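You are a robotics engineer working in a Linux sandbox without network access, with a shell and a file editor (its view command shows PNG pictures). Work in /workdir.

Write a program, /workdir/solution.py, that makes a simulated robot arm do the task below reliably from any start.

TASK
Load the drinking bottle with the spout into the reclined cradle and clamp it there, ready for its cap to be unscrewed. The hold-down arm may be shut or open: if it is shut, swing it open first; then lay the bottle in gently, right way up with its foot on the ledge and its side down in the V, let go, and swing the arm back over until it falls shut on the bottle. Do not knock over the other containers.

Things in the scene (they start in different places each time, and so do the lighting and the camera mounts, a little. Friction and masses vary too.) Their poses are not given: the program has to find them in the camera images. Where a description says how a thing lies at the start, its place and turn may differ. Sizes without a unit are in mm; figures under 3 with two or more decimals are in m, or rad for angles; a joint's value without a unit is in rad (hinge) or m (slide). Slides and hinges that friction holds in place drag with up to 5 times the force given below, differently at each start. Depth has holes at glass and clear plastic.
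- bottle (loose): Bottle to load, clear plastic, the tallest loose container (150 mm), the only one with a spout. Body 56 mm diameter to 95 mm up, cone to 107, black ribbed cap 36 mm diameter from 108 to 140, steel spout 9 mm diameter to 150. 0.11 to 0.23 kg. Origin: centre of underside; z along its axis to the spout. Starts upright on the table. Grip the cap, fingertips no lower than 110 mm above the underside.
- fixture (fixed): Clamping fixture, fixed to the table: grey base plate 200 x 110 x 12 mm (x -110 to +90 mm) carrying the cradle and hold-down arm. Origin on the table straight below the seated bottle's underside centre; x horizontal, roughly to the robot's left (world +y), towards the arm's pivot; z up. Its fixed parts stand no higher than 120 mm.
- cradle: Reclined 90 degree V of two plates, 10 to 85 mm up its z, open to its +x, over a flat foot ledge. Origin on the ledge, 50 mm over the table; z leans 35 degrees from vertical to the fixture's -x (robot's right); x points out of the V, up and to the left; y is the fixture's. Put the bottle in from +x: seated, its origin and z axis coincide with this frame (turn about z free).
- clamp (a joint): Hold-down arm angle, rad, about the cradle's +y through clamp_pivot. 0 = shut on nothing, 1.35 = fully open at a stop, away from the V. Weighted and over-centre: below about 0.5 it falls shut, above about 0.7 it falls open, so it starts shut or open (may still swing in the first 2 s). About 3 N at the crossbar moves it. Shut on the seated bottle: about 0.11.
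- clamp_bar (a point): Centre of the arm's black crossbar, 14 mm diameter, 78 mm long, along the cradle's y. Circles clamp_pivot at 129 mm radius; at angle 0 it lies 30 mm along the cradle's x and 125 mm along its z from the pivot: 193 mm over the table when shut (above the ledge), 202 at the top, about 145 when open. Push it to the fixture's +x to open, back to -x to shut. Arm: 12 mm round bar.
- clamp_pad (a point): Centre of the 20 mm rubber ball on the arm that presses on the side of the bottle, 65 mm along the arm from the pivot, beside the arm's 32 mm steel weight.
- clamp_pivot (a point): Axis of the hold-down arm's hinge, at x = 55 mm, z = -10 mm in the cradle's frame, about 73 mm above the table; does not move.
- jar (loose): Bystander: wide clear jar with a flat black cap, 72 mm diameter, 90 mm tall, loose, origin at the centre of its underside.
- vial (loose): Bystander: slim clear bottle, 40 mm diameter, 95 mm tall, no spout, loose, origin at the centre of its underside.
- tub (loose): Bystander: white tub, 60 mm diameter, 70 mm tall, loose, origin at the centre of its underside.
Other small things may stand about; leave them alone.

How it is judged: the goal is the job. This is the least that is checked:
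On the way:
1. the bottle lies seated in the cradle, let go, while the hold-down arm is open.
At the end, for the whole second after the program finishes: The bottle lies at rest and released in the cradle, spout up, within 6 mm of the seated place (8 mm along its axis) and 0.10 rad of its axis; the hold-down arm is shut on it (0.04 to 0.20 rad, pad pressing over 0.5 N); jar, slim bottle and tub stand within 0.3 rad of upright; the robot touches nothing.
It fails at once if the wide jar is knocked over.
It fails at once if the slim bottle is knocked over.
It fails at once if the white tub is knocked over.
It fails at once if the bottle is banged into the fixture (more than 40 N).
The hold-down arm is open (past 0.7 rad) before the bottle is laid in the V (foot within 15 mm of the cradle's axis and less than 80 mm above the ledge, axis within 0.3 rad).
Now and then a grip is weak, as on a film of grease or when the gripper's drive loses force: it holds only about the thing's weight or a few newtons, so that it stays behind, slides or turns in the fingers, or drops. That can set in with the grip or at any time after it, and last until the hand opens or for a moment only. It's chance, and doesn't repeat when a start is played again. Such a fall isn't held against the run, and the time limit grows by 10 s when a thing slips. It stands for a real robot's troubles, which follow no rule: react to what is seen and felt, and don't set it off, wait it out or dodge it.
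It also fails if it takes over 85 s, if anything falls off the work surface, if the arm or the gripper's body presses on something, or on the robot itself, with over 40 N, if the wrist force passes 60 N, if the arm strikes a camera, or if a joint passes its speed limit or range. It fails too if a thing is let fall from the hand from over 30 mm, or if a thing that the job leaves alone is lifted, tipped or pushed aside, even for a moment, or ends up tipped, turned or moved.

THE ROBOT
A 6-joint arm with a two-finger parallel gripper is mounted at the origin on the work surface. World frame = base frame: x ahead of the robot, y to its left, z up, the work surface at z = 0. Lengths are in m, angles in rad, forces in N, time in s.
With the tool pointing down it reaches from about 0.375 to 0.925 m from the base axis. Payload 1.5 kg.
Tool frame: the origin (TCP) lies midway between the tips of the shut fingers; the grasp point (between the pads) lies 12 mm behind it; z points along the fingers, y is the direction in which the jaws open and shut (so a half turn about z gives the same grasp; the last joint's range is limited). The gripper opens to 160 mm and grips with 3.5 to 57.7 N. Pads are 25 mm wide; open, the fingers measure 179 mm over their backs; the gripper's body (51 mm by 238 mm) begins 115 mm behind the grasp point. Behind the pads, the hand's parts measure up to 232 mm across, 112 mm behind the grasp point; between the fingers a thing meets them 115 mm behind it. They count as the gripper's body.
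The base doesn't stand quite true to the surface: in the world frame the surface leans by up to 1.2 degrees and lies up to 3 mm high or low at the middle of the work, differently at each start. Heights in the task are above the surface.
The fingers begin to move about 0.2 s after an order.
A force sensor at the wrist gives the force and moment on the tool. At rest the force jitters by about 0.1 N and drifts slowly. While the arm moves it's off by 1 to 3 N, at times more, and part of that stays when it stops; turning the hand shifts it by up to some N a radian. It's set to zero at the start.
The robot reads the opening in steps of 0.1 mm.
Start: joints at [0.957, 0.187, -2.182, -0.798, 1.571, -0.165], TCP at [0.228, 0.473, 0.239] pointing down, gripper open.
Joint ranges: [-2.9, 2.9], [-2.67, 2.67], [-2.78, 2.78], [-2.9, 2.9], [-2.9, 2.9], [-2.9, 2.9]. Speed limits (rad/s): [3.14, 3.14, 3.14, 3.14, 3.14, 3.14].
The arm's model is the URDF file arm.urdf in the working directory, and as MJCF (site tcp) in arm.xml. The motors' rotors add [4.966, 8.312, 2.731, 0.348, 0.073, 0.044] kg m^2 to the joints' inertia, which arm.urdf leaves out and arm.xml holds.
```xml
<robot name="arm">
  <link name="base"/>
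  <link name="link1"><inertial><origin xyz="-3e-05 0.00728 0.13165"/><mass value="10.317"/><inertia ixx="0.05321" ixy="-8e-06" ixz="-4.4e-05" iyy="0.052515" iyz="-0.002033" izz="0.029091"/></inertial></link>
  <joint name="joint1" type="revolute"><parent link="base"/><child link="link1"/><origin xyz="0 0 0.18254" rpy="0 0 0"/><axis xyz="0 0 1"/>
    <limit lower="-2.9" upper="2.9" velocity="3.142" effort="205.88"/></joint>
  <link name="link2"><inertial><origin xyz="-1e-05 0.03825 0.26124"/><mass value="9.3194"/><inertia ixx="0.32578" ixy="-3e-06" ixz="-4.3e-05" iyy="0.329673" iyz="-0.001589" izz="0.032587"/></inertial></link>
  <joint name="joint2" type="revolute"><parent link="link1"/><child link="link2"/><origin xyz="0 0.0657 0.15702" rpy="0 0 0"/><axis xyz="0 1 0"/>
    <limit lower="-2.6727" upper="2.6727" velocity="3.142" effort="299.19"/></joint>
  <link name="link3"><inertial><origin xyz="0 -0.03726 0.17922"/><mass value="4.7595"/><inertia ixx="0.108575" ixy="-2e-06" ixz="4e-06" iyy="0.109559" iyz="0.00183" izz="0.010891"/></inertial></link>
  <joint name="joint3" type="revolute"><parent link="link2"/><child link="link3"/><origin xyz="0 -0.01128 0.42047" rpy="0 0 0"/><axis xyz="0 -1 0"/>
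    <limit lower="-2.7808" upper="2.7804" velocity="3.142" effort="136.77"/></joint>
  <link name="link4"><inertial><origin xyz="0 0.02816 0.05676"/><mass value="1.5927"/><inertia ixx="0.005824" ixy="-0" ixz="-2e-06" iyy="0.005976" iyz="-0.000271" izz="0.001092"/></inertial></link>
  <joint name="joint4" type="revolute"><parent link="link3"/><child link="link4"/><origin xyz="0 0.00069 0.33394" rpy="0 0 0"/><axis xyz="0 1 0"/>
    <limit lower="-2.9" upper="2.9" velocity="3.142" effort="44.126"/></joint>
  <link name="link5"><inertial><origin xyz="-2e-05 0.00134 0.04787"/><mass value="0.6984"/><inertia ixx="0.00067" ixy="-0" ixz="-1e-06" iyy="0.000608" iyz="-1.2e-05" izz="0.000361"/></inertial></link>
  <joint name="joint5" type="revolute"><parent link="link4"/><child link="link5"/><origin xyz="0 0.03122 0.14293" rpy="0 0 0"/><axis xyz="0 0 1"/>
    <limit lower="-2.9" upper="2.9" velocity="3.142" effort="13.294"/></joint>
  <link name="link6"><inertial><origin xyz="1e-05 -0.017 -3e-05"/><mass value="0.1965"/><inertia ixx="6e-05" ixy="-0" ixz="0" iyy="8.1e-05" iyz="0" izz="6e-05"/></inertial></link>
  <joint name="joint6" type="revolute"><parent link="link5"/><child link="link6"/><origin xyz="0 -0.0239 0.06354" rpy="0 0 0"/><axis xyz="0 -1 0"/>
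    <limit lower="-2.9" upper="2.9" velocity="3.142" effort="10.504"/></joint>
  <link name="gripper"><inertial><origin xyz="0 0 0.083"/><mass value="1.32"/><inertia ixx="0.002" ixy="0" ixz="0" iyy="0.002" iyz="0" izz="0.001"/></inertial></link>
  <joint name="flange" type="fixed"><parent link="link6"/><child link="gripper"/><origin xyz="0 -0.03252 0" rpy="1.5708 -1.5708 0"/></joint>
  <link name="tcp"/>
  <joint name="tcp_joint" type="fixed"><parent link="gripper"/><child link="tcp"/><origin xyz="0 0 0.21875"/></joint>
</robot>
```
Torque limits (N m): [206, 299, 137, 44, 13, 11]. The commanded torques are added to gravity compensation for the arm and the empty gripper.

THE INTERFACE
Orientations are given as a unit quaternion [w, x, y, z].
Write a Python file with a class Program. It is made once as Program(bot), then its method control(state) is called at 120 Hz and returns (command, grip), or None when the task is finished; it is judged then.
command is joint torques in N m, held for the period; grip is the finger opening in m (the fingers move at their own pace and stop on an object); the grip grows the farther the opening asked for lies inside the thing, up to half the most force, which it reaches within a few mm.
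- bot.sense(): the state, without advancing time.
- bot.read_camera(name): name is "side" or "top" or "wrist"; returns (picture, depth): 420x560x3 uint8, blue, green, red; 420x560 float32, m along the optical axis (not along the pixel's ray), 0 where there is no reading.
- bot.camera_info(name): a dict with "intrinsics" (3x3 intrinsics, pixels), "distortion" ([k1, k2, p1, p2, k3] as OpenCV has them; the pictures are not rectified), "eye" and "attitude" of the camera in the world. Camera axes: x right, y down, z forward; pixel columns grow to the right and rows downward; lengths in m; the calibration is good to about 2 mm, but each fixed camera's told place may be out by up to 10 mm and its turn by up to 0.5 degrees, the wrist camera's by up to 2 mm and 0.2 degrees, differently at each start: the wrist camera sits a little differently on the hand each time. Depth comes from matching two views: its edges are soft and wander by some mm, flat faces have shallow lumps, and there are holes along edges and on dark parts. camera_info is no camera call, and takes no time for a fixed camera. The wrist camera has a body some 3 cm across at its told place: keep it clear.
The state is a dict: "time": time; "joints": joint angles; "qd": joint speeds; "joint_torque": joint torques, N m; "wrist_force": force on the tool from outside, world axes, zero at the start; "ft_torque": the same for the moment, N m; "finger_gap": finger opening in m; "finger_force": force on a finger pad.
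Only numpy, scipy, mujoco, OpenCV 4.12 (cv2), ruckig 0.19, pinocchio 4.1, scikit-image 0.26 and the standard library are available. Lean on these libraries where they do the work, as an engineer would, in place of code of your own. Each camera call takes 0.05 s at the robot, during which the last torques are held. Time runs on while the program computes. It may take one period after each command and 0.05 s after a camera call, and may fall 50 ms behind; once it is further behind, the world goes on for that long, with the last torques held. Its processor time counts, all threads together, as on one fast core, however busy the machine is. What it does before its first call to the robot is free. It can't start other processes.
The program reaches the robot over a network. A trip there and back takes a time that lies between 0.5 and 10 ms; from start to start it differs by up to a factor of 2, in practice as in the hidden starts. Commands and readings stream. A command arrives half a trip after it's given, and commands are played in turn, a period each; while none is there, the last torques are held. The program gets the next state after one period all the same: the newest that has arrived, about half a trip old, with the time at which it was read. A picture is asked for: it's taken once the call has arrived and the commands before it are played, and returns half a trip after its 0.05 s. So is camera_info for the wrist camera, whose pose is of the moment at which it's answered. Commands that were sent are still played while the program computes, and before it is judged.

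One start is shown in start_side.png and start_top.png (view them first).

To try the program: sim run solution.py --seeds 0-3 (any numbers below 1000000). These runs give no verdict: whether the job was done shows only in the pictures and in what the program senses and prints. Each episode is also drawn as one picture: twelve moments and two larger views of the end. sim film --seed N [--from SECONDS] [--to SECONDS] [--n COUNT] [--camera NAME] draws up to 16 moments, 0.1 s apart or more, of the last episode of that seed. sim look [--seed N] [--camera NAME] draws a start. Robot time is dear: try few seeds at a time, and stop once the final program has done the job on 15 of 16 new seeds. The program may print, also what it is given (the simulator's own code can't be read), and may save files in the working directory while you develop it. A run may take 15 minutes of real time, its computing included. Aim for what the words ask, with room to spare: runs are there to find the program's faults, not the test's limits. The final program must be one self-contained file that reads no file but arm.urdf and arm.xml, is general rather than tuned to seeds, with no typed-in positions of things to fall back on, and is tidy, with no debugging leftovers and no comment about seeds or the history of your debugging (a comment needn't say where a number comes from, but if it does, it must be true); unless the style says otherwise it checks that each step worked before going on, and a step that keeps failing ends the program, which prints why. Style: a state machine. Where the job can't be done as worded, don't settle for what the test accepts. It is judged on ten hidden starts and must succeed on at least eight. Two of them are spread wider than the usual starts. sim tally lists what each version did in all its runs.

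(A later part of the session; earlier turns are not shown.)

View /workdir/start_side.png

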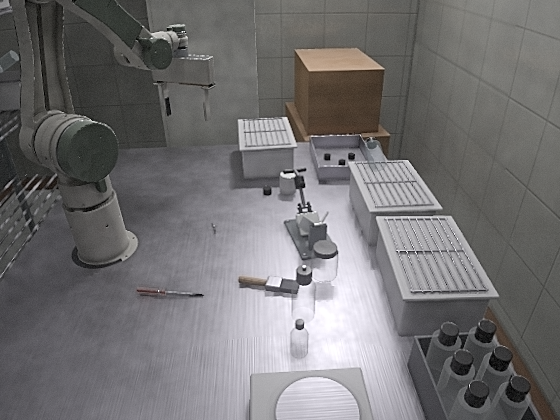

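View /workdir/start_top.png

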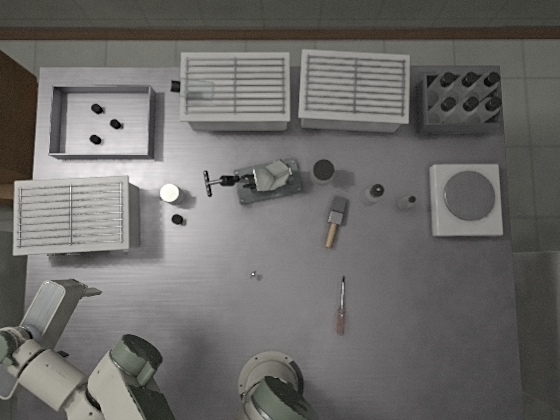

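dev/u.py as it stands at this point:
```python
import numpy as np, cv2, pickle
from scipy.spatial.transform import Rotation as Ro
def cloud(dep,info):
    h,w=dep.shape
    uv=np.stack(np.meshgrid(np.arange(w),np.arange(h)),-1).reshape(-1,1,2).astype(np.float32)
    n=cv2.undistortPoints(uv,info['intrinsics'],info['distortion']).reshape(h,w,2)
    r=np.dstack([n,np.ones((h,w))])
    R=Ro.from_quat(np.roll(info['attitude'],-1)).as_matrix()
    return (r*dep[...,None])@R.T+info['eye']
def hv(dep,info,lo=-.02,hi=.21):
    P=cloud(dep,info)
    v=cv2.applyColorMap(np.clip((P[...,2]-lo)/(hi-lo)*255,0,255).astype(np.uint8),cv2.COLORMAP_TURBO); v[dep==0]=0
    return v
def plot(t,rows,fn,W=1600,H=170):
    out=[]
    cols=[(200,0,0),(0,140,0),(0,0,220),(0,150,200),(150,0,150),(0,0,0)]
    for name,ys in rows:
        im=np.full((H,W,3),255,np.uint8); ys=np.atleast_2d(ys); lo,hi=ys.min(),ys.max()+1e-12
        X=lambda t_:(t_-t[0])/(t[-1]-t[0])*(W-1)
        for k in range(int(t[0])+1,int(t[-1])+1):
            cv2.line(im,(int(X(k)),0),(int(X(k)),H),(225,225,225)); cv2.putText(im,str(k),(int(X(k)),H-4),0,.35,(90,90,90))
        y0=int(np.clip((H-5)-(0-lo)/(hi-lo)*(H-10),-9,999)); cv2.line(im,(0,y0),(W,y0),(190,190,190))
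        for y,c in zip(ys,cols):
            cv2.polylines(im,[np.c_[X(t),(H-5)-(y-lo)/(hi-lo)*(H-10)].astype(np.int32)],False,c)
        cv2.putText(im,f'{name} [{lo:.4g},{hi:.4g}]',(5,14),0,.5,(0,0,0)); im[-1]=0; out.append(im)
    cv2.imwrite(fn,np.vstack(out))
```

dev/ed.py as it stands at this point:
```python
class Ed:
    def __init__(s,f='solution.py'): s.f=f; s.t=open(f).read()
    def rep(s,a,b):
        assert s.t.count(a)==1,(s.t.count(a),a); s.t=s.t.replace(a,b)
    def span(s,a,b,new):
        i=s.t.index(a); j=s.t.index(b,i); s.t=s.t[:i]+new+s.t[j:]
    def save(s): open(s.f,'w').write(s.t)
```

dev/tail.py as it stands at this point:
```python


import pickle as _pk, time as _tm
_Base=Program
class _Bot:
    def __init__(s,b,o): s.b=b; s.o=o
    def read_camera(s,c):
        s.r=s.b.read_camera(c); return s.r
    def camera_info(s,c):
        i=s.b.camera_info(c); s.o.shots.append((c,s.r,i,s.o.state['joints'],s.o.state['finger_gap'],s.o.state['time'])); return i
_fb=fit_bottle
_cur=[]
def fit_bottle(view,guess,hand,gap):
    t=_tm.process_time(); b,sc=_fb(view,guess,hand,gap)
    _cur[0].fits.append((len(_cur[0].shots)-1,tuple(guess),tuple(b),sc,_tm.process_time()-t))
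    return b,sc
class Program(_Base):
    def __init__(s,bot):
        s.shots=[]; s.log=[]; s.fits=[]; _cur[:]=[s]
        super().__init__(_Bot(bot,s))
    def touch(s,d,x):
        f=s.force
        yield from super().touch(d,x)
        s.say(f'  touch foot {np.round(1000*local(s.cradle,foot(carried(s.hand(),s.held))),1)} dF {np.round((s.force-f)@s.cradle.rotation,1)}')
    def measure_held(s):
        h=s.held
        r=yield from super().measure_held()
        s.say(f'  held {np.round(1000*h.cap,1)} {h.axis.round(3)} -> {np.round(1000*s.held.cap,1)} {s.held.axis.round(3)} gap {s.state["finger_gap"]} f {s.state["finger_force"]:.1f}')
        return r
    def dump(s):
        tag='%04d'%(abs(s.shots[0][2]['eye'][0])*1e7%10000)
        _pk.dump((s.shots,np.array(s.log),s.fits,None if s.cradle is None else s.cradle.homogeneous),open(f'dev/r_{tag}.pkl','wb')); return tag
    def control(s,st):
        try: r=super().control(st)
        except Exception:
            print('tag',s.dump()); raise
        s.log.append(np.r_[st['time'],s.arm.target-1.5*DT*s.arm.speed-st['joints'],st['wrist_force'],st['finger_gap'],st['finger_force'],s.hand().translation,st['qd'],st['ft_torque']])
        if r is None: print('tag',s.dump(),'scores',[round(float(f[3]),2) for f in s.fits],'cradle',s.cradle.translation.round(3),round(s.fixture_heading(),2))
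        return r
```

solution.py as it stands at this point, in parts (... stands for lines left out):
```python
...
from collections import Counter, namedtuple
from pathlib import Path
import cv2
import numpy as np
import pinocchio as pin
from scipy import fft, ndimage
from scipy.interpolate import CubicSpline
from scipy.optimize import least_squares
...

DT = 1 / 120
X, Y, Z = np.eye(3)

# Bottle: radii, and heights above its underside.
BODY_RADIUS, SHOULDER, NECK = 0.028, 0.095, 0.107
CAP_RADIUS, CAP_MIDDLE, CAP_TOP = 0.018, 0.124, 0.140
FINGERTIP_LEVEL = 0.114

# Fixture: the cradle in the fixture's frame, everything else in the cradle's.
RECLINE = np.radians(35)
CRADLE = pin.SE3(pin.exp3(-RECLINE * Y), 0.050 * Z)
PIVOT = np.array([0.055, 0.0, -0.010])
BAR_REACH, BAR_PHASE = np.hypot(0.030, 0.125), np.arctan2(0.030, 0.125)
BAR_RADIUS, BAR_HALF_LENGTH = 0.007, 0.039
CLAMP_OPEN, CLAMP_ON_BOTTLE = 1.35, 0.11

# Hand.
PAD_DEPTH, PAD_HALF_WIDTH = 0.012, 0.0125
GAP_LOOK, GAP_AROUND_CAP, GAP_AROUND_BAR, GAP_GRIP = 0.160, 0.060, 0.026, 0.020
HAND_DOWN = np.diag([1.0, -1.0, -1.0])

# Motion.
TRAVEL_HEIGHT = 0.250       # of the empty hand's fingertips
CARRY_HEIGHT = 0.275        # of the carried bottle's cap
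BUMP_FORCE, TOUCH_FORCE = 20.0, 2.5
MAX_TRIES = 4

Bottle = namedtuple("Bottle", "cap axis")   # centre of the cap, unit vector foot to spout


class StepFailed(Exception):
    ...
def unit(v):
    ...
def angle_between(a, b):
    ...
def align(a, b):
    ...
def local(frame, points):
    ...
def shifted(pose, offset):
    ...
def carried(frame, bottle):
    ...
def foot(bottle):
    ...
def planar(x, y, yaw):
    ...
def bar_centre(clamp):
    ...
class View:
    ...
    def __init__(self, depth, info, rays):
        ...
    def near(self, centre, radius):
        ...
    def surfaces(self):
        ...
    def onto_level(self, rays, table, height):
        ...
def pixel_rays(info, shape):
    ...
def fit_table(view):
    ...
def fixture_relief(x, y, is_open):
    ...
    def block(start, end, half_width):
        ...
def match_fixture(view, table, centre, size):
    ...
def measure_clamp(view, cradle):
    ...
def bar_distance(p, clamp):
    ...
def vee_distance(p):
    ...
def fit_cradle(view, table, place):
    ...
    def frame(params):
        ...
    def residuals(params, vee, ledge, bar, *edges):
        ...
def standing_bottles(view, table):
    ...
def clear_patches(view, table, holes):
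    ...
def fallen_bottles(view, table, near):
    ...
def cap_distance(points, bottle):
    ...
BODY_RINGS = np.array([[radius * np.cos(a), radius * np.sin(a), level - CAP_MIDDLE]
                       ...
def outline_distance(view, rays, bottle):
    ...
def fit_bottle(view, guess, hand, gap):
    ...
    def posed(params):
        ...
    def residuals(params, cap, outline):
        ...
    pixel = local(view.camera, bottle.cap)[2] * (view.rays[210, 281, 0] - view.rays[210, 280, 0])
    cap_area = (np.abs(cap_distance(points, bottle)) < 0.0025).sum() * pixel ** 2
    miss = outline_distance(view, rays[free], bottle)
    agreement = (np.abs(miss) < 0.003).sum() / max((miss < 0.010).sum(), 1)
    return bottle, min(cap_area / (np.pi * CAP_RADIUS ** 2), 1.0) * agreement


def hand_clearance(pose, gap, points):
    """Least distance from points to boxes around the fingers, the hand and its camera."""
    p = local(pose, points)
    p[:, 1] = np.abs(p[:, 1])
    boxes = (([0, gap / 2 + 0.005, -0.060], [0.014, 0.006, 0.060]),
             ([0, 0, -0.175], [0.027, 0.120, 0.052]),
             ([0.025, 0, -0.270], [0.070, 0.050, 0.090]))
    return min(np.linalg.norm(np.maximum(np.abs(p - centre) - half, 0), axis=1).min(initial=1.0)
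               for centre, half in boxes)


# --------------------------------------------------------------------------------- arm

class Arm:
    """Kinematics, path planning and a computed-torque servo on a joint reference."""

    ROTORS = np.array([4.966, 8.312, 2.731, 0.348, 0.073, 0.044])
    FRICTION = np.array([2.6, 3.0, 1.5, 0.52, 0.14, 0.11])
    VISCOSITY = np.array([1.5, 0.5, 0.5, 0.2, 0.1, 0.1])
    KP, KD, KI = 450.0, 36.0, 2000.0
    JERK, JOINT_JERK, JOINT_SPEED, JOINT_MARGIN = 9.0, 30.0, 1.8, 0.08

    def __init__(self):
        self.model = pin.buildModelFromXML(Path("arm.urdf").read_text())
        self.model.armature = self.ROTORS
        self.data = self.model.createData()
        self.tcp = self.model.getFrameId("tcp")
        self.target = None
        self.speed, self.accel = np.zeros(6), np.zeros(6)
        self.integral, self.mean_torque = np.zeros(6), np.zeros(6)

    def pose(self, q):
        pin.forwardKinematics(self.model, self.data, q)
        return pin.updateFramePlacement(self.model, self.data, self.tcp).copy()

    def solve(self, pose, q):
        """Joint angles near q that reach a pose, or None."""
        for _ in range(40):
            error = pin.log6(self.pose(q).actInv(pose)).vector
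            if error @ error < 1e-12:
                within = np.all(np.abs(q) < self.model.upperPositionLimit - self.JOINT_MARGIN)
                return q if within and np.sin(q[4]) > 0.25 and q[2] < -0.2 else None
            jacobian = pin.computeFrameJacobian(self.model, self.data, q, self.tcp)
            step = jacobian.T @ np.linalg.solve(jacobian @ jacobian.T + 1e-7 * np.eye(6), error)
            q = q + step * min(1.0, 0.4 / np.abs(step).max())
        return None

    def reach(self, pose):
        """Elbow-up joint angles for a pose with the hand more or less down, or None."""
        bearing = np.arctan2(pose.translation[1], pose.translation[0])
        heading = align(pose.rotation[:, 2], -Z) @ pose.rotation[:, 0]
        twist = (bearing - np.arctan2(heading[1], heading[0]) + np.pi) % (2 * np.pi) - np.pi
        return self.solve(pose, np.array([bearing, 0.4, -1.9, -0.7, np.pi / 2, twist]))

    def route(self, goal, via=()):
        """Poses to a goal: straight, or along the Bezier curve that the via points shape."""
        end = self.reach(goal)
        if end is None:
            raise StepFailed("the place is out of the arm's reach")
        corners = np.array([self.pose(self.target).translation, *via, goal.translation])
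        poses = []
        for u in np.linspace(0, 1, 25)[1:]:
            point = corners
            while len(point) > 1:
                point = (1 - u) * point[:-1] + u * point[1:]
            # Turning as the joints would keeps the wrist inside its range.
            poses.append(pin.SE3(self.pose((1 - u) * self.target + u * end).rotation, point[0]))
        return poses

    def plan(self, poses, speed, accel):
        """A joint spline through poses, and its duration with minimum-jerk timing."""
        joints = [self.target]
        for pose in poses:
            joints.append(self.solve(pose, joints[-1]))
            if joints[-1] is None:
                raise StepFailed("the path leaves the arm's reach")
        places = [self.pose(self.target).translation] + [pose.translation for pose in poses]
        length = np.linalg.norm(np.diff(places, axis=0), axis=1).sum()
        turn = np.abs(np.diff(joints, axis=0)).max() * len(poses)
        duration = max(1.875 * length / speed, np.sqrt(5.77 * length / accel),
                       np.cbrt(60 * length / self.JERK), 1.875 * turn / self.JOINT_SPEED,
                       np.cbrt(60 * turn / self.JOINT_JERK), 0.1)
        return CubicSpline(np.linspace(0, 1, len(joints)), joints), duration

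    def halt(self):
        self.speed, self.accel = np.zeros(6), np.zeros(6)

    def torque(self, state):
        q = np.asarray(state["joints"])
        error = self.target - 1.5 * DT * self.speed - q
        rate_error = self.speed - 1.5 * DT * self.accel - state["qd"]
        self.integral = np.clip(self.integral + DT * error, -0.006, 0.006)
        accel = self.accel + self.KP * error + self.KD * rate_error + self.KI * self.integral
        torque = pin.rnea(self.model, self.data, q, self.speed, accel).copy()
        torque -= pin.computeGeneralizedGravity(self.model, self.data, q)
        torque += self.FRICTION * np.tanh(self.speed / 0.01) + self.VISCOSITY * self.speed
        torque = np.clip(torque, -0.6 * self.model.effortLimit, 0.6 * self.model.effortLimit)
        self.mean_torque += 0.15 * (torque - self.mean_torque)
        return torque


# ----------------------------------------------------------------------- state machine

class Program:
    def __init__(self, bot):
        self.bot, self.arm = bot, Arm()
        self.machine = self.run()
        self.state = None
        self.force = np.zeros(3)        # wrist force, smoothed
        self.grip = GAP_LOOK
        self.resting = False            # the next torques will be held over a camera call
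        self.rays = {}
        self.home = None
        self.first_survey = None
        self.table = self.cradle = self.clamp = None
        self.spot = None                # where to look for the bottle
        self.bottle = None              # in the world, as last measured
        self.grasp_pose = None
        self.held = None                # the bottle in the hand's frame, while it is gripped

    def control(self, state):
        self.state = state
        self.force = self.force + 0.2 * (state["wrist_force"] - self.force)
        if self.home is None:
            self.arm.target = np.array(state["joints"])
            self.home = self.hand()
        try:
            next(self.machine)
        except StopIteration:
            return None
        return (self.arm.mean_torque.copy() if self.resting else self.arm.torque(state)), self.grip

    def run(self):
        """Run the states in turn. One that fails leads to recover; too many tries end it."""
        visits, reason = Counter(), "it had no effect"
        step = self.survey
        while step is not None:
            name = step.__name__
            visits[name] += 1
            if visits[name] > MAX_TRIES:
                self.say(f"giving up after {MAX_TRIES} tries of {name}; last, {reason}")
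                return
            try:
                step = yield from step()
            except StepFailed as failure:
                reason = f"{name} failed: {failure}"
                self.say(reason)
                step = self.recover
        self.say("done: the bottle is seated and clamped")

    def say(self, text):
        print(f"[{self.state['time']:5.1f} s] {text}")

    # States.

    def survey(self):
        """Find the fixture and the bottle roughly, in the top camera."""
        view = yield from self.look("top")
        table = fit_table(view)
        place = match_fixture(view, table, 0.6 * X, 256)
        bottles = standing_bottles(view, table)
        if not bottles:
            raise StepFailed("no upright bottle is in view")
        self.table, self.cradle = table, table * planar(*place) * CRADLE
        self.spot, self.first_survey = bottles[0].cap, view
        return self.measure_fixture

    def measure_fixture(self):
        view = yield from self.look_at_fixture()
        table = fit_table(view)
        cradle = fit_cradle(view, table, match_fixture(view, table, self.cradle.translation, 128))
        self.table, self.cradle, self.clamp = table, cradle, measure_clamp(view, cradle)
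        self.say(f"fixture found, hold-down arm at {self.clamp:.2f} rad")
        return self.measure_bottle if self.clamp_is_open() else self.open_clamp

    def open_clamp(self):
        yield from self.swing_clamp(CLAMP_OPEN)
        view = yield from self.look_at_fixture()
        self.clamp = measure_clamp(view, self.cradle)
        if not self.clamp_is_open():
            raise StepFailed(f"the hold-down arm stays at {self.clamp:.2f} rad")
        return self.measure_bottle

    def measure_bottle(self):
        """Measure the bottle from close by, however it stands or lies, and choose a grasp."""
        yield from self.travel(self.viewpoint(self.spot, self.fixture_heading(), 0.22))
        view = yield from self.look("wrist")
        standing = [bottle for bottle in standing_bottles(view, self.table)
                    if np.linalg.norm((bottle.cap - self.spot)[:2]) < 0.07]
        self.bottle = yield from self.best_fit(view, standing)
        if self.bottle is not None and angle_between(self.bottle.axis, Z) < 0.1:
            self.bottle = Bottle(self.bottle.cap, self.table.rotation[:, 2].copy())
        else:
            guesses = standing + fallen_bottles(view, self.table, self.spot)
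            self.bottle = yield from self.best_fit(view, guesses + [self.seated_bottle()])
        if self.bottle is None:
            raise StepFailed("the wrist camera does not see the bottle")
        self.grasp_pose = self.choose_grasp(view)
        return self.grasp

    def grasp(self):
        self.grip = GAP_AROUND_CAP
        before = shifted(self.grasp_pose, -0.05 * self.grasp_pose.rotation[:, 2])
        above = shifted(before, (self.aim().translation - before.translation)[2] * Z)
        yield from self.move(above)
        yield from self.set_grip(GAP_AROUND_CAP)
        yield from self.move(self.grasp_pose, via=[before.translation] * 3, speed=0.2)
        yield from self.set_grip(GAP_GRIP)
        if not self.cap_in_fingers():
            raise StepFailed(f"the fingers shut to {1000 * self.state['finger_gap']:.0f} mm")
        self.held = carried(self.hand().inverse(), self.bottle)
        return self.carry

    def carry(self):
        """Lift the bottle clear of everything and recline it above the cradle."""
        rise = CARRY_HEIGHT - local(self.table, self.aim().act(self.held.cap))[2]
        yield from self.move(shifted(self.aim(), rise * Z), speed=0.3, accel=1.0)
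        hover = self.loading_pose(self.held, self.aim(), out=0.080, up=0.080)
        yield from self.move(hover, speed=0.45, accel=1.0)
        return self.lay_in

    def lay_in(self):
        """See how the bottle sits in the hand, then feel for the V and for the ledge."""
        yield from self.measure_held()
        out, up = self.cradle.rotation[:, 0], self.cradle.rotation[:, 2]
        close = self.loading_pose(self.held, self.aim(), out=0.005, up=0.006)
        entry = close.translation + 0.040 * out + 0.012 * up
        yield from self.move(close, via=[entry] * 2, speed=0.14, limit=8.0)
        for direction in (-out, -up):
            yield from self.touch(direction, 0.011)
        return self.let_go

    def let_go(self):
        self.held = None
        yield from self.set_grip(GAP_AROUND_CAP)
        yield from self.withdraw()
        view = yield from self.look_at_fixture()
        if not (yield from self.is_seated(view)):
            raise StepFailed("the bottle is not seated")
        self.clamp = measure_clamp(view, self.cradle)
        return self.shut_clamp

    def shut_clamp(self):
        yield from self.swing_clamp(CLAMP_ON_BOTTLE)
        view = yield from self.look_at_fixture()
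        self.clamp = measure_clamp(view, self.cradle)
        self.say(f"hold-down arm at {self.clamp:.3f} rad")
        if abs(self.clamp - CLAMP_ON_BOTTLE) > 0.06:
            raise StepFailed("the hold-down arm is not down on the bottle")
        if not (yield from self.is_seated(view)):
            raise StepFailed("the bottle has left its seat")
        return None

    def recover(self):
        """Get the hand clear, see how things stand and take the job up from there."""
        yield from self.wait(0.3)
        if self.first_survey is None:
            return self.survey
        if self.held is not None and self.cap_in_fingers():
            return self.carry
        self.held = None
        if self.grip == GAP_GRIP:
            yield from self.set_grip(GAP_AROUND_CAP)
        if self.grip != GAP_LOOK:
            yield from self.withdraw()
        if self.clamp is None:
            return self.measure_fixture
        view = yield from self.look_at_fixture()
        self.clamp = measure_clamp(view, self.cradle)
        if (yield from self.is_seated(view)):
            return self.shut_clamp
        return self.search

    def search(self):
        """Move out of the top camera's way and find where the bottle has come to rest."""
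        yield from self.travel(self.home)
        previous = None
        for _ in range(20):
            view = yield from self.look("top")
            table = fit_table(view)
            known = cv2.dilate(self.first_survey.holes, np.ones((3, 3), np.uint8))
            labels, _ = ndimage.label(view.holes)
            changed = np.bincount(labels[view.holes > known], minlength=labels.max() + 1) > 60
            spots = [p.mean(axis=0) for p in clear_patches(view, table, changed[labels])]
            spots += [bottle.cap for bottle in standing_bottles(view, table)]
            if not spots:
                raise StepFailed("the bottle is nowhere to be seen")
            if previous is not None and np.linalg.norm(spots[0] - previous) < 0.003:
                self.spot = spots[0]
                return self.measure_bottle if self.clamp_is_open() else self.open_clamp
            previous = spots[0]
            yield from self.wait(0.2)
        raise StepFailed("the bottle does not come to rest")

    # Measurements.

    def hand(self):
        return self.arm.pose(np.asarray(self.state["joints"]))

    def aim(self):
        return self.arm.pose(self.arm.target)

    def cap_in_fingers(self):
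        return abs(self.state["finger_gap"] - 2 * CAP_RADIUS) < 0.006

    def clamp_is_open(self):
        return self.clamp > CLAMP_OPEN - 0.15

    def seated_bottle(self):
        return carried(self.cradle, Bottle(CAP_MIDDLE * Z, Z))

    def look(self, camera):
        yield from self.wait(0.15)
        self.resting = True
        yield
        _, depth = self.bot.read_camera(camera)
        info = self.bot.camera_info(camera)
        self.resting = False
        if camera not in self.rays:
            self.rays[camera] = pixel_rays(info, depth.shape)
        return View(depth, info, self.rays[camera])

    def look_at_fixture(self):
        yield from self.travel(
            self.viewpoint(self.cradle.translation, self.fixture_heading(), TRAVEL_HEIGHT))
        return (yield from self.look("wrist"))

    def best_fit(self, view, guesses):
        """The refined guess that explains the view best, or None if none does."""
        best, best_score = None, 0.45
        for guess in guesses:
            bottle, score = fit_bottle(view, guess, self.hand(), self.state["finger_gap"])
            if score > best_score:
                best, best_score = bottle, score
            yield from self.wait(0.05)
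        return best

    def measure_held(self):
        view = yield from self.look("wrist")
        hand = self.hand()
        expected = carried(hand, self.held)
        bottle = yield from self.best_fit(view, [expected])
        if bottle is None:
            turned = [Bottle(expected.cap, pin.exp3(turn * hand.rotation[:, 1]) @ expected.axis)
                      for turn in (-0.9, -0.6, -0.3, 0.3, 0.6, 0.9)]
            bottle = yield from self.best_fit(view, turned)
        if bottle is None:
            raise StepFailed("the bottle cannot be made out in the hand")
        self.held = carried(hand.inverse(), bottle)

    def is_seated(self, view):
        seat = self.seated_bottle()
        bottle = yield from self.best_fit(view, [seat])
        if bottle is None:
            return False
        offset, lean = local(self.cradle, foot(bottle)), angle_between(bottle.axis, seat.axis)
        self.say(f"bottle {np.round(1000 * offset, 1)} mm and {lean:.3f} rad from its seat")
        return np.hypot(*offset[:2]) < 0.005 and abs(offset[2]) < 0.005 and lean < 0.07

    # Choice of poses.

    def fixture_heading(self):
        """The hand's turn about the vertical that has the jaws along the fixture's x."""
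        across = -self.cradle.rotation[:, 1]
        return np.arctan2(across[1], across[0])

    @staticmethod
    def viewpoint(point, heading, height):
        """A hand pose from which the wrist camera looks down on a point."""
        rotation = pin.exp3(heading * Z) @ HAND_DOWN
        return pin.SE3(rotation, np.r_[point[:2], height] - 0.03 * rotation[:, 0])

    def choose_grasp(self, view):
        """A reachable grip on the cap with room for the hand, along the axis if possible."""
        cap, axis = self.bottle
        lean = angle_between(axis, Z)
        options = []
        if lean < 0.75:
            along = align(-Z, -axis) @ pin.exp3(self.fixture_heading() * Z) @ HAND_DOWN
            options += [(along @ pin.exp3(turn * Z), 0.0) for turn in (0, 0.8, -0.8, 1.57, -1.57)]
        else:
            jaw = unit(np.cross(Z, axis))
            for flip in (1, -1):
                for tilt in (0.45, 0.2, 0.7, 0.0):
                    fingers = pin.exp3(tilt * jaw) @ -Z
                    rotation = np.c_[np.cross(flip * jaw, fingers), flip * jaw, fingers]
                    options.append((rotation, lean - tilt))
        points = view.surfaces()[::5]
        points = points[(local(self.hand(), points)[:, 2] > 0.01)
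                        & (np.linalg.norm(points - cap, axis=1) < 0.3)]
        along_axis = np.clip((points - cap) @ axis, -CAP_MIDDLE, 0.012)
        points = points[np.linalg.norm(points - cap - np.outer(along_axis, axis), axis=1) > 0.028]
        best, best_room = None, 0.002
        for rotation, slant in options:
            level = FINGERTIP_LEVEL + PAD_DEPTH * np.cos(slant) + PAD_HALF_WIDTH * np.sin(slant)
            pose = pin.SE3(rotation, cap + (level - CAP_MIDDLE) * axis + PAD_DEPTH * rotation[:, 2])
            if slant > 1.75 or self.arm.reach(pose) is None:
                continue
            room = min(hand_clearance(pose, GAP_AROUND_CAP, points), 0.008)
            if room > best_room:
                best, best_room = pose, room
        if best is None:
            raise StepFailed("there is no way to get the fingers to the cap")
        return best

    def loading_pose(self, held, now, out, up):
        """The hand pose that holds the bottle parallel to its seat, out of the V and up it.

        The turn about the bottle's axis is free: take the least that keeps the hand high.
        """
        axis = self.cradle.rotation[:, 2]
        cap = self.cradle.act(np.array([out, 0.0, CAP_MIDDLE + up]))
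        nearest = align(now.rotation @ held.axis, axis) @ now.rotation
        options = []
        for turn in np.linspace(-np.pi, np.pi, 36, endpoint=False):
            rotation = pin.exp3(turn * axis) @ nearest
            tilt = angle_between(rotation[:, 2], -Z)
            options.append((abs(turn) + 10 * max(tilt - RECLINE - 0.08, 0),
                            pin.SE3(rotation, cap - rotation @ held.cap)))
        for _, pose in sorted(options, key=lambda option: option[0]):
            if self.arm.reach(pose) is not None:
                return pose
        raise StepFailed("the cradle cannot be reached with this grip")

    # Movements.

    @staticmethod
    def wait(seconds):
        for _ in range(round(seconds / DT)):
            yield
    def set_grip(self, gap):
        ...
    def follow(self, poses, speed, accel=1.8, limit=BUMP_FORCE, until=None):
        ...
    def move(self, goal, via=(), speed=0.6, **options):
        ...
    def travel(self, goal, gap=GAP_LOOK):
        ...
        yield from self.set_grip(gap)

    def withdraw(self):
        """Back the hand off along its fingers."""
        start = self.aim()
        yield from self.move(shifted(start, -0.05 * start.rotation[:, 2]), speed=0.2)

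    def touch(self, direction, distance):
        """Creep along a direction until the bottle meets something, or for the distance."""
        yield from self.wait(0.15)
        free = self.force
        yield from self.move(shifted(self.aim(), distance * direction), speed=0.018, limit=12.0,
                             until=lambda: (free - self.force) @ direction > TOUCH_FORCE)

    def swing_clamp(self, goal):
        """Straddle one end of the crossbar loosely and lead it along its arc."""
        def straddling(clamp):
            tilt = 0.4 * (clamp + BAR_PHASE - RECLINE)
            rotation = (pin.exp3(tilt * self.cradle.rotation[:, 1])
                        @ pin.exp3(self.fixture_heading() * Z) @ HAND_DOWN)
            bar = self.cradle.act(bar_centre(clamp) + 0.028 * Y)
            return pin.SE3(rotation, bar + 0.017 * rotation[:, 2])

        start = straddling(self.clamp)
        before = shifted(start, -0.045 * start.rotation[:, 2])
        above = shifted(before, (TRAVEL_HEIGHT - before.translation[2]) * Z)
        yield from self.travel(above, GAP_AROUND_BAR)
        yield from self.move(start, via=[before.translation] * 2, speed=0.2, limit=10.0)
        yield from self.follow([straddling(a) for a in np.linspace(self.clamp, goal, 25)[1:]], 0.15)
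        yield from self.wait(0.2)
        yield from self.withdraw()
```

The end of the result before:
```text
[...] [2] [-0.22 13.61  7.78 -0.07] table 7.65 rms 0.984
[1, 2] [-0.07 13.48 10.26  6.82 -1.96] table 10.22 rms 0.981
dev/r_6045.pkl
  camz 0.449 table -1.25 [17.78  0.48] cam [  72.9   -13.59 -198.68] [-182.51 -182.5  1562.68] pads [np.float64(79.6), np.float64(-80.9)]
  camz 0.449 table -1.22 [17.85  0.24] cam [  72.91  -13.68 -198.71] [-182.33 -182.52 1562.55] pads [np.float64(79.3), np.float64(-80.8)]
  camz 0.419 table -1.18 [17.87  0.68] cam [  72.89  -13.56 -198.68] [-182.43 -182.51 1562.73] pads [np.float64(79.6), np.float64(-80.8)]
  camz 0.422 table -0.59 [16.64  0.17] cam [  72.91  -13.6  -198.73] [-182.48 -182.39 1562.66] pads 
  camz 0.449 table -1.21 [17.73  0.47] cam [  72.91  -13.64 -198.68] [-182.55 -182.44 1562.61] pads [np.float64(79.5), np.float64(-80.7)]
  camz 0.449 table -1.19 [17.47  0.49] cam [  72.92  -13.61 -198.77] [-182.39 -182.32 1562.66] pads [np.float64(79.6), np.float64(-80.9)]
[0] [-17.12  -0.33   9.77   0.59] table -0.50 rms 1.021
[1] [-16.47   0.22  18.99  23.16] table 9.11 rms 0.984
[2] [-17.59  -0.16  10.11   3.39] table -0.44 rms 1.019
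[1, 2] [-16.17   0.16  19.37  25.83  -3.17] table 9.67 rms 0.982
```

```bash
cd /workdir; cat > dev/tr.py <<'E'
import sys; sys.path[:0]=['dev','.']
from u import *
sh,L,fits,cr=pickle.load(open(f'dev/r_{sys.argv[1]}.pkl','rb'))
L=L[(L[:,0]>float(sys.argv[2]))&(L[:,0]<float(sys.argv[3]))]
plot(L[:,0],[('e',L[:,1:7].T),('F',L[:,7:10].T),('T',L[:,21:24].T),('gap',np.clip(L[:,10],.034,.037)),('ff',L[:,11]),('z',L[:,14])],'m2.png',H=140)
E
python3 dev/tr.py 1801 61 69.5; python3 - <<'E'
import sys; sys.path[:0]=['dev','.']
from u import *
from solution import *
for t in ('1801','6045'):
    sh,L,fits,cr=pickle.load(open(f'dev/r_{t}.pkl','rb')); f=fits[0]; s=sh[f[0]]
    v=View(s[1][1],s[2],pixel_rays(s[2],(420,560))); T=fit_table(v); p=local(T,v.near(f[2][0],.03)); print(local(T,f[2][0]),np.median(p[:,2]))
    C=pin.SE3(cr)
    for f in fits:
        if f[3]>.3: print('  ',f[0],round(f[3],2),(1000*local(C,f[2][0])).round(1),(f[2][1]@C.rotation).round(3))
E
```

View /workdir/m2.png

```text
[ 0.63002206 -0.21951311  0.12253337] 0.13843298817774613
   3 0.93 [-121.7  -30.8  174.2] [0.578 0.    0.816]
   4 0.87 [ 79.7  -1.1 203.5] [ 0.003 -0.008  1.   ]
   5 1.0 [ -1.4  -0.2 122.7] [ 0.031 -0.003  1.   ]
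   6 1.0 [ -0.7   0.  122.5] [ 0.036 -0.002  0.999]
   9 1.0 [ -1.1  -0.3 122.4] [ 0.033 -0.006  0.999]
   9 0.51 [42.1 -3.6  6. ] [ 0.615 -0.044 -0.787]
   9 1.0 [ -1.1  -0.3 122.4] [ 0.033 -0.006  0.999]
   10 0.89 [ 79.2   0.3 204.8] [-0.016 -0.003  1.   ]
   11 1.0 [ -1.1  -0.6 122.5] [ 0.034 -0.007  0.999]
   12 1.0 [ -1.2   0.  122.4] [ 0.035 -0.002  0.999]
   15 1.0 [ -1.3  -0.3 122.4] [ 0.033 -0.007  0.999]
   15 0.47 [42.4 -5.4  2.9] [ 0.869 -0.127 -0.478]
   15 1.0 [ -1.3  -0.2 122.4] [ 0.032 -0.006  0.999]
   16 0.92 [ 7.910e+01 -1.000e-01  2.048e+02] [0.01  0.008 1.   ]
   17 1.0 [ -1.3  -0.2 122.6] [ 0.036 -0.003  0.999]
   18 1.0 [ -1.3  -0.5 122.5] [ 0.033 -0.006  0.999]
   21 1.0 [-1.400e+00 -1.000e-01  1.223e+02] [ 0.036 -0.005  0.999]
   21 0.49 [43.3 -5.9  2.7] [ 0.903 -0.144 -0.406]
   21 1.0 [-1.500e+00 -1.000e-01  1.223e+02] [ 0.035 -0.006  0.999]
   22 0.83 [ 78.4  -0.6 193.1] [ 0.054 -0.011  0.998]
   23 1.0 [ -1.3  -0.3 122.6] [ 0.036 -0.005  0.999]
   24 1.0 [ -1.3  -0.5 122.5] [ 0.035 -0.006  0.999]
[ 0.47425662 -0.33010356  0.12350773] 0.13945601226629997
   3 1.0 [-251.9  281.2  266.3] [ 0.579 -0.002  0.815]
   4 0.98 [ 81.2  -0.  204.5] [ 0.01  -0.008  1.   ]
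   5 1.0 [ -0.3  -0.2 123.9] [ 0.024 -0.007  1.   ]
   6 1.0 [ -0.2  -0.7 123.7] [ 0.011 -0.012  1.   ]
```

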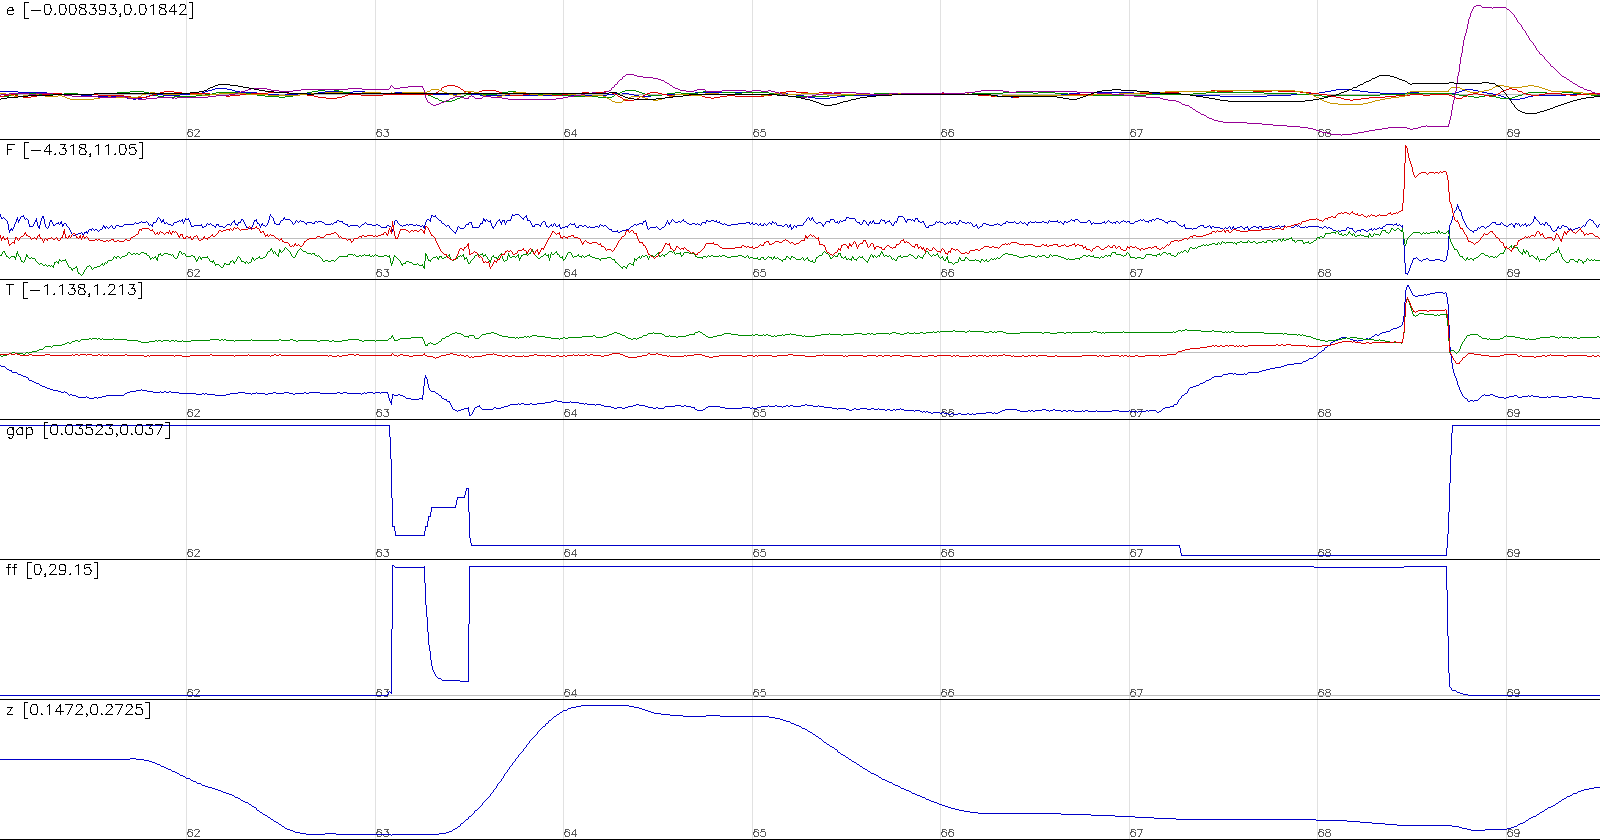

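```bash
cd /workdir; PYTHONPATH=dev python3 - <<'E'
from ed import Ed
e=Ed()
e.rep('FINGERTIP_LEVEL = 0.114','FINGERTIP_LEVEL = 0.116')
e.rep('BUMP_FORCE, TOUCH_FORCE = 20.0, 2.5','BUMP_FORCE, TOUCH_FORCE, FIRM_GRIP = 20.0, 1.8, 15.0')
e.span('''        if not self.cap_in_fingers():
            raise StepFailed(f"the fingers shut''','    def let_go','''        if abs(self.state["finger_gap"] - 2 * CAP_RADIUS) > 0.004:
            raise StepFailed(f"the fingers shut to {1000 * self.state['finger_gap']:.0f} mm")
        self.held = carried(self.hand().inverse(), self.bottle)
        return self.lift

    def lift(self):
        """Lift the bottle a little, then clear of everything, and check that it comes along."""
        yield from self.measure_held()
        gripped, start = self.held, self.aim()
        for rise in (0.012, CARRY_HEIGHT - local(self.table, self.bottle.cap)[2]):
            yield from self.move(shifted(start, rise * Z), speed=0.3, accel=1.0,
                                 until=self.grip_is_weak)
            weak = self.grip_is_weak()
            yield from self.measure_held()
            slide = np.linalg.norm(self.held.cap - gripped.cap)
            if weak or slide > 0.005:
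                self.say(f"weak grip, the bottle slid {1000 * slide:.0f} mm: gripping anew")
                return self.put_back
        return self.carry

    def put_back(self):
        """Set the bottle down where it was taken from."""
        back = self.bottle.cap - self.aim().act(self.held.cap)
        yield from self.move(shifted(self.aim(), back + 0.003 * Z), speed=0.3, limit=8.0)
        yield from self.touch(-Z, 0.006)
        yield from self.release()
        return self.measure_bottle

    def carry(self):
        """Recline the bottle above the cradle and lower it to the mouth of the V."""
        rise = CARRY_HEIGHT - local(self.table, self.aim().act(self.held.cap))[2]
        if rise > 0.010:
            yield from self.move(shifted(self.aim(), rise * Z), speed=0.3, accel=1.0)
        seat = self.loading_pose()
        yield from self.move(self.off_seat(seat, 0.080), speed=0.45, accel=1.0, limit=12.0)
        yield from self.move(self.off_seat(seat, 0.030), speed=0.2, limit=8.0)
        return self.lay_in

    def lay_in(self):
        """See how the bottle sits in the hand, then feel for the ledge and for the V."""
        out, side, up = self.cradle.rotation.T
        yield from self.measure_held()
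        if angle_between(self.aim().rotation @ self.held.axis, up) > 0.2:
            raise StepFailed("the bottle has turned in the fingers")
        seat = self.loading_pose(turns=[0.0])
        yield from self.move(self.off_seat(seat, 0.007), speed=0.08, limit=8.0)
        on_ledge = yield from self.touch(-up, 0.015)
        yield from self.move(shifted(self.aim(), 0.001 * up))
        in_vee = yield from self.touch(-out, 0.016, yielding=side)
        if not (on_ledge or in_vee):
            raise StepFailed("the cradle cannot be felt")
        yield from self.touch(-up, 0.002)
        return self.let_go

''')
e.rep('''        self.held = None
        yield from self.set_grip(GAP_AROUND_CAP)
        yield from self.withdraw()
        view''','''        yield from self.release()
        view''')
e.rep('''        self.held = None
        if self.grip == GAP_GRIP:
            yield from self.set_grip(GAP_AROUND_CAP)
        if self.grip != GAP_LOOK:
''','''        if self.grip == GAP_GRIP:
            yield from self.release()
        elif self.grip != GAP_LOOK:
''')
e.rep('''        return abs(self.state["finger_gap"] - 2 * CAP_RADIUS) < 0.006
''','''        return self.state["finger_gap"] > GAP_GRIP + 0.003

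    def grip_is_weak(self):
        return self.state["finger_force"] < FIRM_GRIP
''')
e.rep('''        self.table, self.cradle, self.clamp = table, cradle, measure_clamp(view, cradle)
''','''        clamp, previous = measure_clamp(view, cradle), np.inf
        while 0.1 < clamp < CLAMP_OPEN - 0.1 and abs(clamp - previous) > 0.015:    # still swinging?
            yield from self.wait(0.4)
            view = yield from self.look("wrist")
            clamp, previous = measure_clamp(view, cradle), clamp
        self.table, self.cradle, self.clamp = table, cradle, clamp
''')
e.span('        offset, lean = local','    # Choice of poses','''        cap = (bottle.cap - seat.cap) @ self.cradle.rotation
        out, side, _ = local(self.cradle, foot(bottle))
        lean = angle_between(bottle.axis, seat.axis)
        self.say(f"cap {1000 * np.linalg.norm(cap):.1f} mm and axis {lean:.3f} rad from the seat")
        # The clear foot is seen poorly, but the V lets it be off only outwards or sideways.
        return np.abs(cap).max() < 0.005 and out < 0.004 and abs(side) < 0.005 and lean < 0.08

''')
e.span('        points = view.surfaces()[::5]','        best, best_room','''        points = besides(self.bottle, self.obstacles(view))
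''')
e.rep('''def hand_clearance(''','''def besides(bottle, points):
    """The points that are not on the bottle."""
    along = np.clip((points - bottle.cap) @ bottle.axis, -CAP_MIDDLE, 0.012)
    nearest = bottle.cap + np.outer(along, bottle.axis)
    return points[np.linalg.norm(points - nearest, axis=1) > BODY_RADIUS - 0.003]


def hand_clearance(''')
e.rep('''        return (yield from self.look("wrist"))
''','''        view = yield from self.look("wrist")
        self.around_fixture = self.obstacles(view)
        return view

    def obstacles(self, view):
        """Points of a wrist view on things that stand on the table."""
        points = view.surfaces()[::7]
        return points[(local(self.hand(), points)[:, 2] > 0.01)
                      & (local(self.table, points)[:, 2] > 0.006)]
''')
e.rep('''        self.spot = None  ''','''        self.around_fixture = None      # points that the hand must keep clear of when loading
        self.spot = None  ''')
e.span('    def loading_pose','    # Movements','''    def loading_pose(self, turns=np.linspace(-np.pi, np.pi, 24, endpoint=False)):
        """The hand pose that seats the held bottle.

        The turn about the bottle's axis is free: take a small one that keeps the hand clear.
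        """
        seat, now = self.seated_bottle(), self.aim().rotation
        points = besides(self.bottle, self.around_fixture)
        options = []
        for turn in turns:
            rotation = pin.exp3(turn * seat.axis) @ align(now @ self.held.axis, seat.axis) @ now
            tilt = angle_between(rotation[:, 2], -Z)
            options.append((abs(turn) + 6 * max(tilt - RECLINE - 0.08, 0),
                            pin.SE3(rotation, seat.cap - rotation @ self.held.cap)))
        for _, pose in sorted(options, key=lambda option: option[0]):
            if (self.arm.reach(pose) is not None
                    and hand_clearance(pose, GAP_AROUND_CAP, points) > 0.012):
                return pose
        raise StepFailed("the cradle cannot be reached with this grip")

    def off_seat(self, pose, distance):
        """A pose moved out of the V and up from the ledge by the same distance."""
        return shifted(pose, distance * self.cradle.rotation @ (X + Z))

''')
e.span('    def touch(','        start = straddling','''    def release(self):
        self.held = None
        yield from self.set_grip(GAP_AROUND_CAP)
        yield from self.withdraw()

    def touch(self, direction, distance, yielding=np.zeros(3)):
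        """Creep on until the bottle meets something, giving way along one axis. True if it did."""
        speed, give = 0.008, 0.004      # m/s, and m/s per N
        yield from self.wait(0.12)
        free, pose, met = self.force, self.aim(), False
        for _ in range(round(distance / speed / DT)):
            felt = self.force - free
            met = -felt @ direction > TOUCH_FORCE or np.linalg.norm(felt) > 3 * TOUCH_FORCE
            if met or not self.cap_in_fingers():
                break
            sideways = felt @ yielding - np.clip(felt @ yielding, -0.5, 0.5)
            pose = shifted(pose, (speed * direction + give * sideways * yielding) * DT)
            joints = self.arm.solve(pose, self.arm.target)
            if joints is None:
                break
            self.arm.target, self.arm.speed = joints, (joints - self.arm.target) / DT
            yield
        self.arm.halt()
        if met:
            self.arm.target = np.array(self.state["joints"])
        return met

    def swing_clamp(self, goal):
        """Straddle one end of the crossbar loosely and lead it along its arc.

        One finger pushes it over centre, and it falls the rest of the way against the other.
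        """
        def straddling(clamp, bearing=False):
            tilt = 0.3 * (clamp + BAR_PHASE - RECLINE)
            rotation = (pin.exp3(tilt * self.cradle.rotation[:, 1])
                        @ pin.exp3(self.fixture_heading() * Z) @ HAND_DOWN)
            play = (GAP_AROUND_BAR / 2 - BAR_RADIUS) * np.tanh((clamp - CLAMP_BALANCE) / 0.15)
            bar = self.cradle.act(bar_centre(clamp) + 0.028 * Y)
            return pin.SE3(rotation, bar + rotation @ [0, play if bearing else 0, 0.015])

''')
e.rep('''        yield from self.follow([straddling(a) for a in np.linspace(self.clamp, goal, 25)[1:]], 0.15)
        yield from self.wait(0.2)
''','''        arc = [straddling(clamp, bearing=True) for clamp in np.linspace(self.clamp, goal, 25)]
        yield from self.move(arc[0])
        yield from self.follow(arc[1:], speed=0.15)
        yield from self.move(straddling(goal))
''')
e.rep('CLAMP_OPEN, CLAMP_ON_BOTTLE = 1.35, 0.11','CLAMP_OPEN, CLAMP_BALANCE, CLAMP_ON_BOTTLE = 1.35, 0.6, 0.11')
e.save()
t=Ed('dev/tail.py')
t.rep('def touch(s,d,x):','def touch(s,d,x,**k):'); t.rep('yield from super().touch(d,x)','r=yield from super().touch(d,x,**k)')
t.rep("@s.cradle.rotation,1)}')\n","@s.cradle.rotation,1)} {r}')\n        return r\n")
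t.rep("{np.round(1000*h.cap,1)} {h.axis.round(3)} -> ","")
t.save()
E
cat solution.py dev/tail.py > dev/run.py; sim run dev/run.py --seeds 2-5
```

```text
seed 2: ran (25.39 s, 0.33 s of it while the program computed)
  peaks (forces smoothed over 0.04 s; joint_speed as a share of its limit): {'wrist_N': 4.99, 'joint_speed': 0.41}
  printed:
    [  2.3 s] fixture found, hold-down arm at 1.35 rad
    [  6.7 s]   held [ 0.   0.3 -8.5] [ 0.008 -0.001 -1.   ] gap 0.035489999999999994 f 28.8
    [  7.4 s]   held [ 0.1  0.3 -8.5] [ 0.009 -0.002 -1.   ] gap 0.035489999999999994 f 28.8
    [  8.7 s]   held [ 0.4  0.3 -8.8] [ 0.009 -0.002 -1.   ] gap 0.035489999999999994 f 28.8
    [ 11.0 s]   held [ 0.1  0.5 -8.3] [ 0.011 -0.003 -1.   ] gap 0.035489999999999994 f 28.8
    [ 12.8 s]   touch foot [ 7.1 -0.7 -0.3] dF [0.3 0.4 2.2] True
    [ 14.1 s]   touch foot [ 1.4 -0.6  0.4] dF [ 1.7  1.2 -0.5] True
    [ 14.3 s]   touch foot [ 1.5 -0.5 -0.2] dF [-0.2  0.4  1.9] True
    [ 17.5 s] cap 0.5 mm and axis 0.026 rad from the seat
    [ 24.0 s] hold-down arm at 0.102 rad
    [ 24.1 s] cap 0.3 mm and axis 0.010 rad from the seat
    [ 24.1 s] done: the bottle is seated and clamped
    tag 8682 scores [0.84, 0.88, 0.93, 0.9, 0.82, 1.0, 1.0] cradle [0.573 0.004 0.049] -0.28
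seed 3: ran (25.5 s, 0.33 s of it while the program computed)
  peaks (forces smoothed over 0.04 s; joint_speed as a share of its limit): {'wrist_N': 6.36, 'joint_speed': 0.44}
  printed:
    [  2.4 s] fixture found, hold-down arm at 1.35 rad
    [  6.8 s]   held [ 1.   0.1 -8.1] [ 0.009 -0.003 -1.   ] gap 0.035489999999999994 f 28.8
    [  7.5 s]   held [ 1.   0.2 -8.2] [ 0.008 -0.002 -1.   ] gap 0.035489999999999994 f 28.8
    [  8.8 s]   held [ 0.9  0.5 -8.1] [ 0.009  0.002 -1.   ] gap 0.035489999999999994 f 28.8
    [ 11.1 s]   held [ 0.9  0.5 -8. ] [ 0.011  0.    -1.   ] gap 0.035489999999999994 f 28.9
    [ 12.9 s]   touch foot [ 6.9 -0.7  0. ] dF [0.7 0.  2. ] True
    [ 14.1 s]   touch foot [ 0.9 -0.9  0.7] dF [1.7 1.1 0.2] True
    [ 14.3 s]   touch foot [ 0.7 -0.5  0. ] dF [-0.5 -0.3  1.5] True
    [ 17.6 s] cap 0.6 mm and axis 0.029 rad from the seat
    [ 24.1 s] hold-down arm at 0.111 rad
    [ 24.2 s] cap 1.1 mm and axis 0.011 rad from the seat
    [ 24.2 s] done: the bottle is seated and clamped
    tag 4780 scores [0.97, 0.97, 0.98, 0.95, 0.91, 0.99, 1.0] cradle [ 0.558 -0.022  0.05 ] 0.06
seed 4: ran (25.35 s, 0.35 s of it while the program computed)
  peaks (forces smoothed over 0.04 s; joint_speed as a share of its limit): {'wrist_N': 5.8, 'joint_speed': 0.46}
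  printed:
    [  2.3 s] fixture found, hold-down arm at 1.35 rad
    [  6.6 s]   held [ 0.6  0.3 -8.1] [ 0.008  0.002 -1.   ] gap 0.035489999999999994 f 28.8
    [  7.3 s]   held [ 0.8  0.4 -8.2] [ 0.007  0.003 -1.   ] gap 0.035489999999999994 f 28.8
    [  8.6 s]   held [ 0.8  0.1 -8.3] [ 0.008  0.    -1.   ] gap 0.035489999999999994 f 28.8
    [ 10.8 s]   held [ 0.9  0.5 -8.1] [ 0.012 -0.002 -1.   ] gap 0.035489999999999994 f 28.8
    [ 12.7 s]   touch foot [ 7.  -0.8 -0.5] dF [0.5 0.1 2.1] True
    [ 13.9 s]   touch foot [ 1.2 -1.   0.2] dF [ 1.9  1.1 -0.2] True
    [ 14.2 s]   touch foot [ 1.1 -0.8 -0.5] dF [0.3 0.4 1.6] True
    [ 17.4 s] cap 0.8 mm and axis 0.030 rad from the seat
    [ 23.9 s] hold-down arm at 0.105 rad
    [ 24.0 s] cap 1.3 mm and axis 0.029 rad from the seat
    [ 24.0 s] done: the bottle is seated and clamped
    tag 1537 scores [1.0, 0.98, 0.97, 0.96, 0.97, 1.0, 1.0] cradle [ 0.516 -0.026  0.052] -0.29
seed 5: ran (31.64 s, 0.31 s of it while the program computed)
  peaks (forces smoothed over 0.04 s; joint_speed as a share of its limit): {'wrist_N': 5.35, 'joint_speed': 0.38}
  printed:
    [  3.2 s] fixture found, hold-down arm at 0.66 rad
    [ 13.5 s]   held [ 0.4  0.8 -8.6] [ 0.01   0.002 -1.   ] gap 0.035489999999999994 f 28.8
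    [ 14.2 s]   held [ 0.5  0.8 -8.8] [ 0.01   0.003 -1.   ] gap 0.035489999999999994 f 28.8
    [ 15.4 s]   held [ 0.2  0.4 -8.9] [ 0.007 -0.003 -1.   ] gap 0.035489999999999994 f 28.8
    [ 17.5 s]   held [ 0.   1.2 -8.6] [ 0.009  0.003 -1.   ] gap 0.035489999999999994 f 28.8
    [ 19.3 s]   touch foot [ 6.8 -0.6  0.7] dF [0.6 0.  2.1] True
    [ 20.4 s]   touch foot [ 1.8 -0.5  1.6] dF [ 1.5  1.3 -0.5] True
    [ 20.6 s]   touch foot [ 1.7 -0.1  0.8] dF [0.3 0.6 2.6] True
    [ 23.8 s] cap 1.4 mm and axis 0.026 rad from the seat
    [ 30.2 s] hold-down arm at 0.114 rad
    [ 30.3 s] cap 1.1 mm and axis 0.008 rad from the seat
    [ 30.3 s] done: the bottle is seated and clamped
    tag 5421 scores [0.94, 0.93, 0.91, 0.94, 0.94, 1.0, 1.0] cradle [0.655 0.032 0.047] -0.14
seed 2 drawn, picture: /workdir/pics/film_10_2.png
seed 3 drawn, picture: /workdir/pics/film_10_3.png
seed 4 drawn, picture: /workdir/pics/film_10_4.png
seed 5 drawn, picture: /workdir/pics/film_10_5.png
4 run
```

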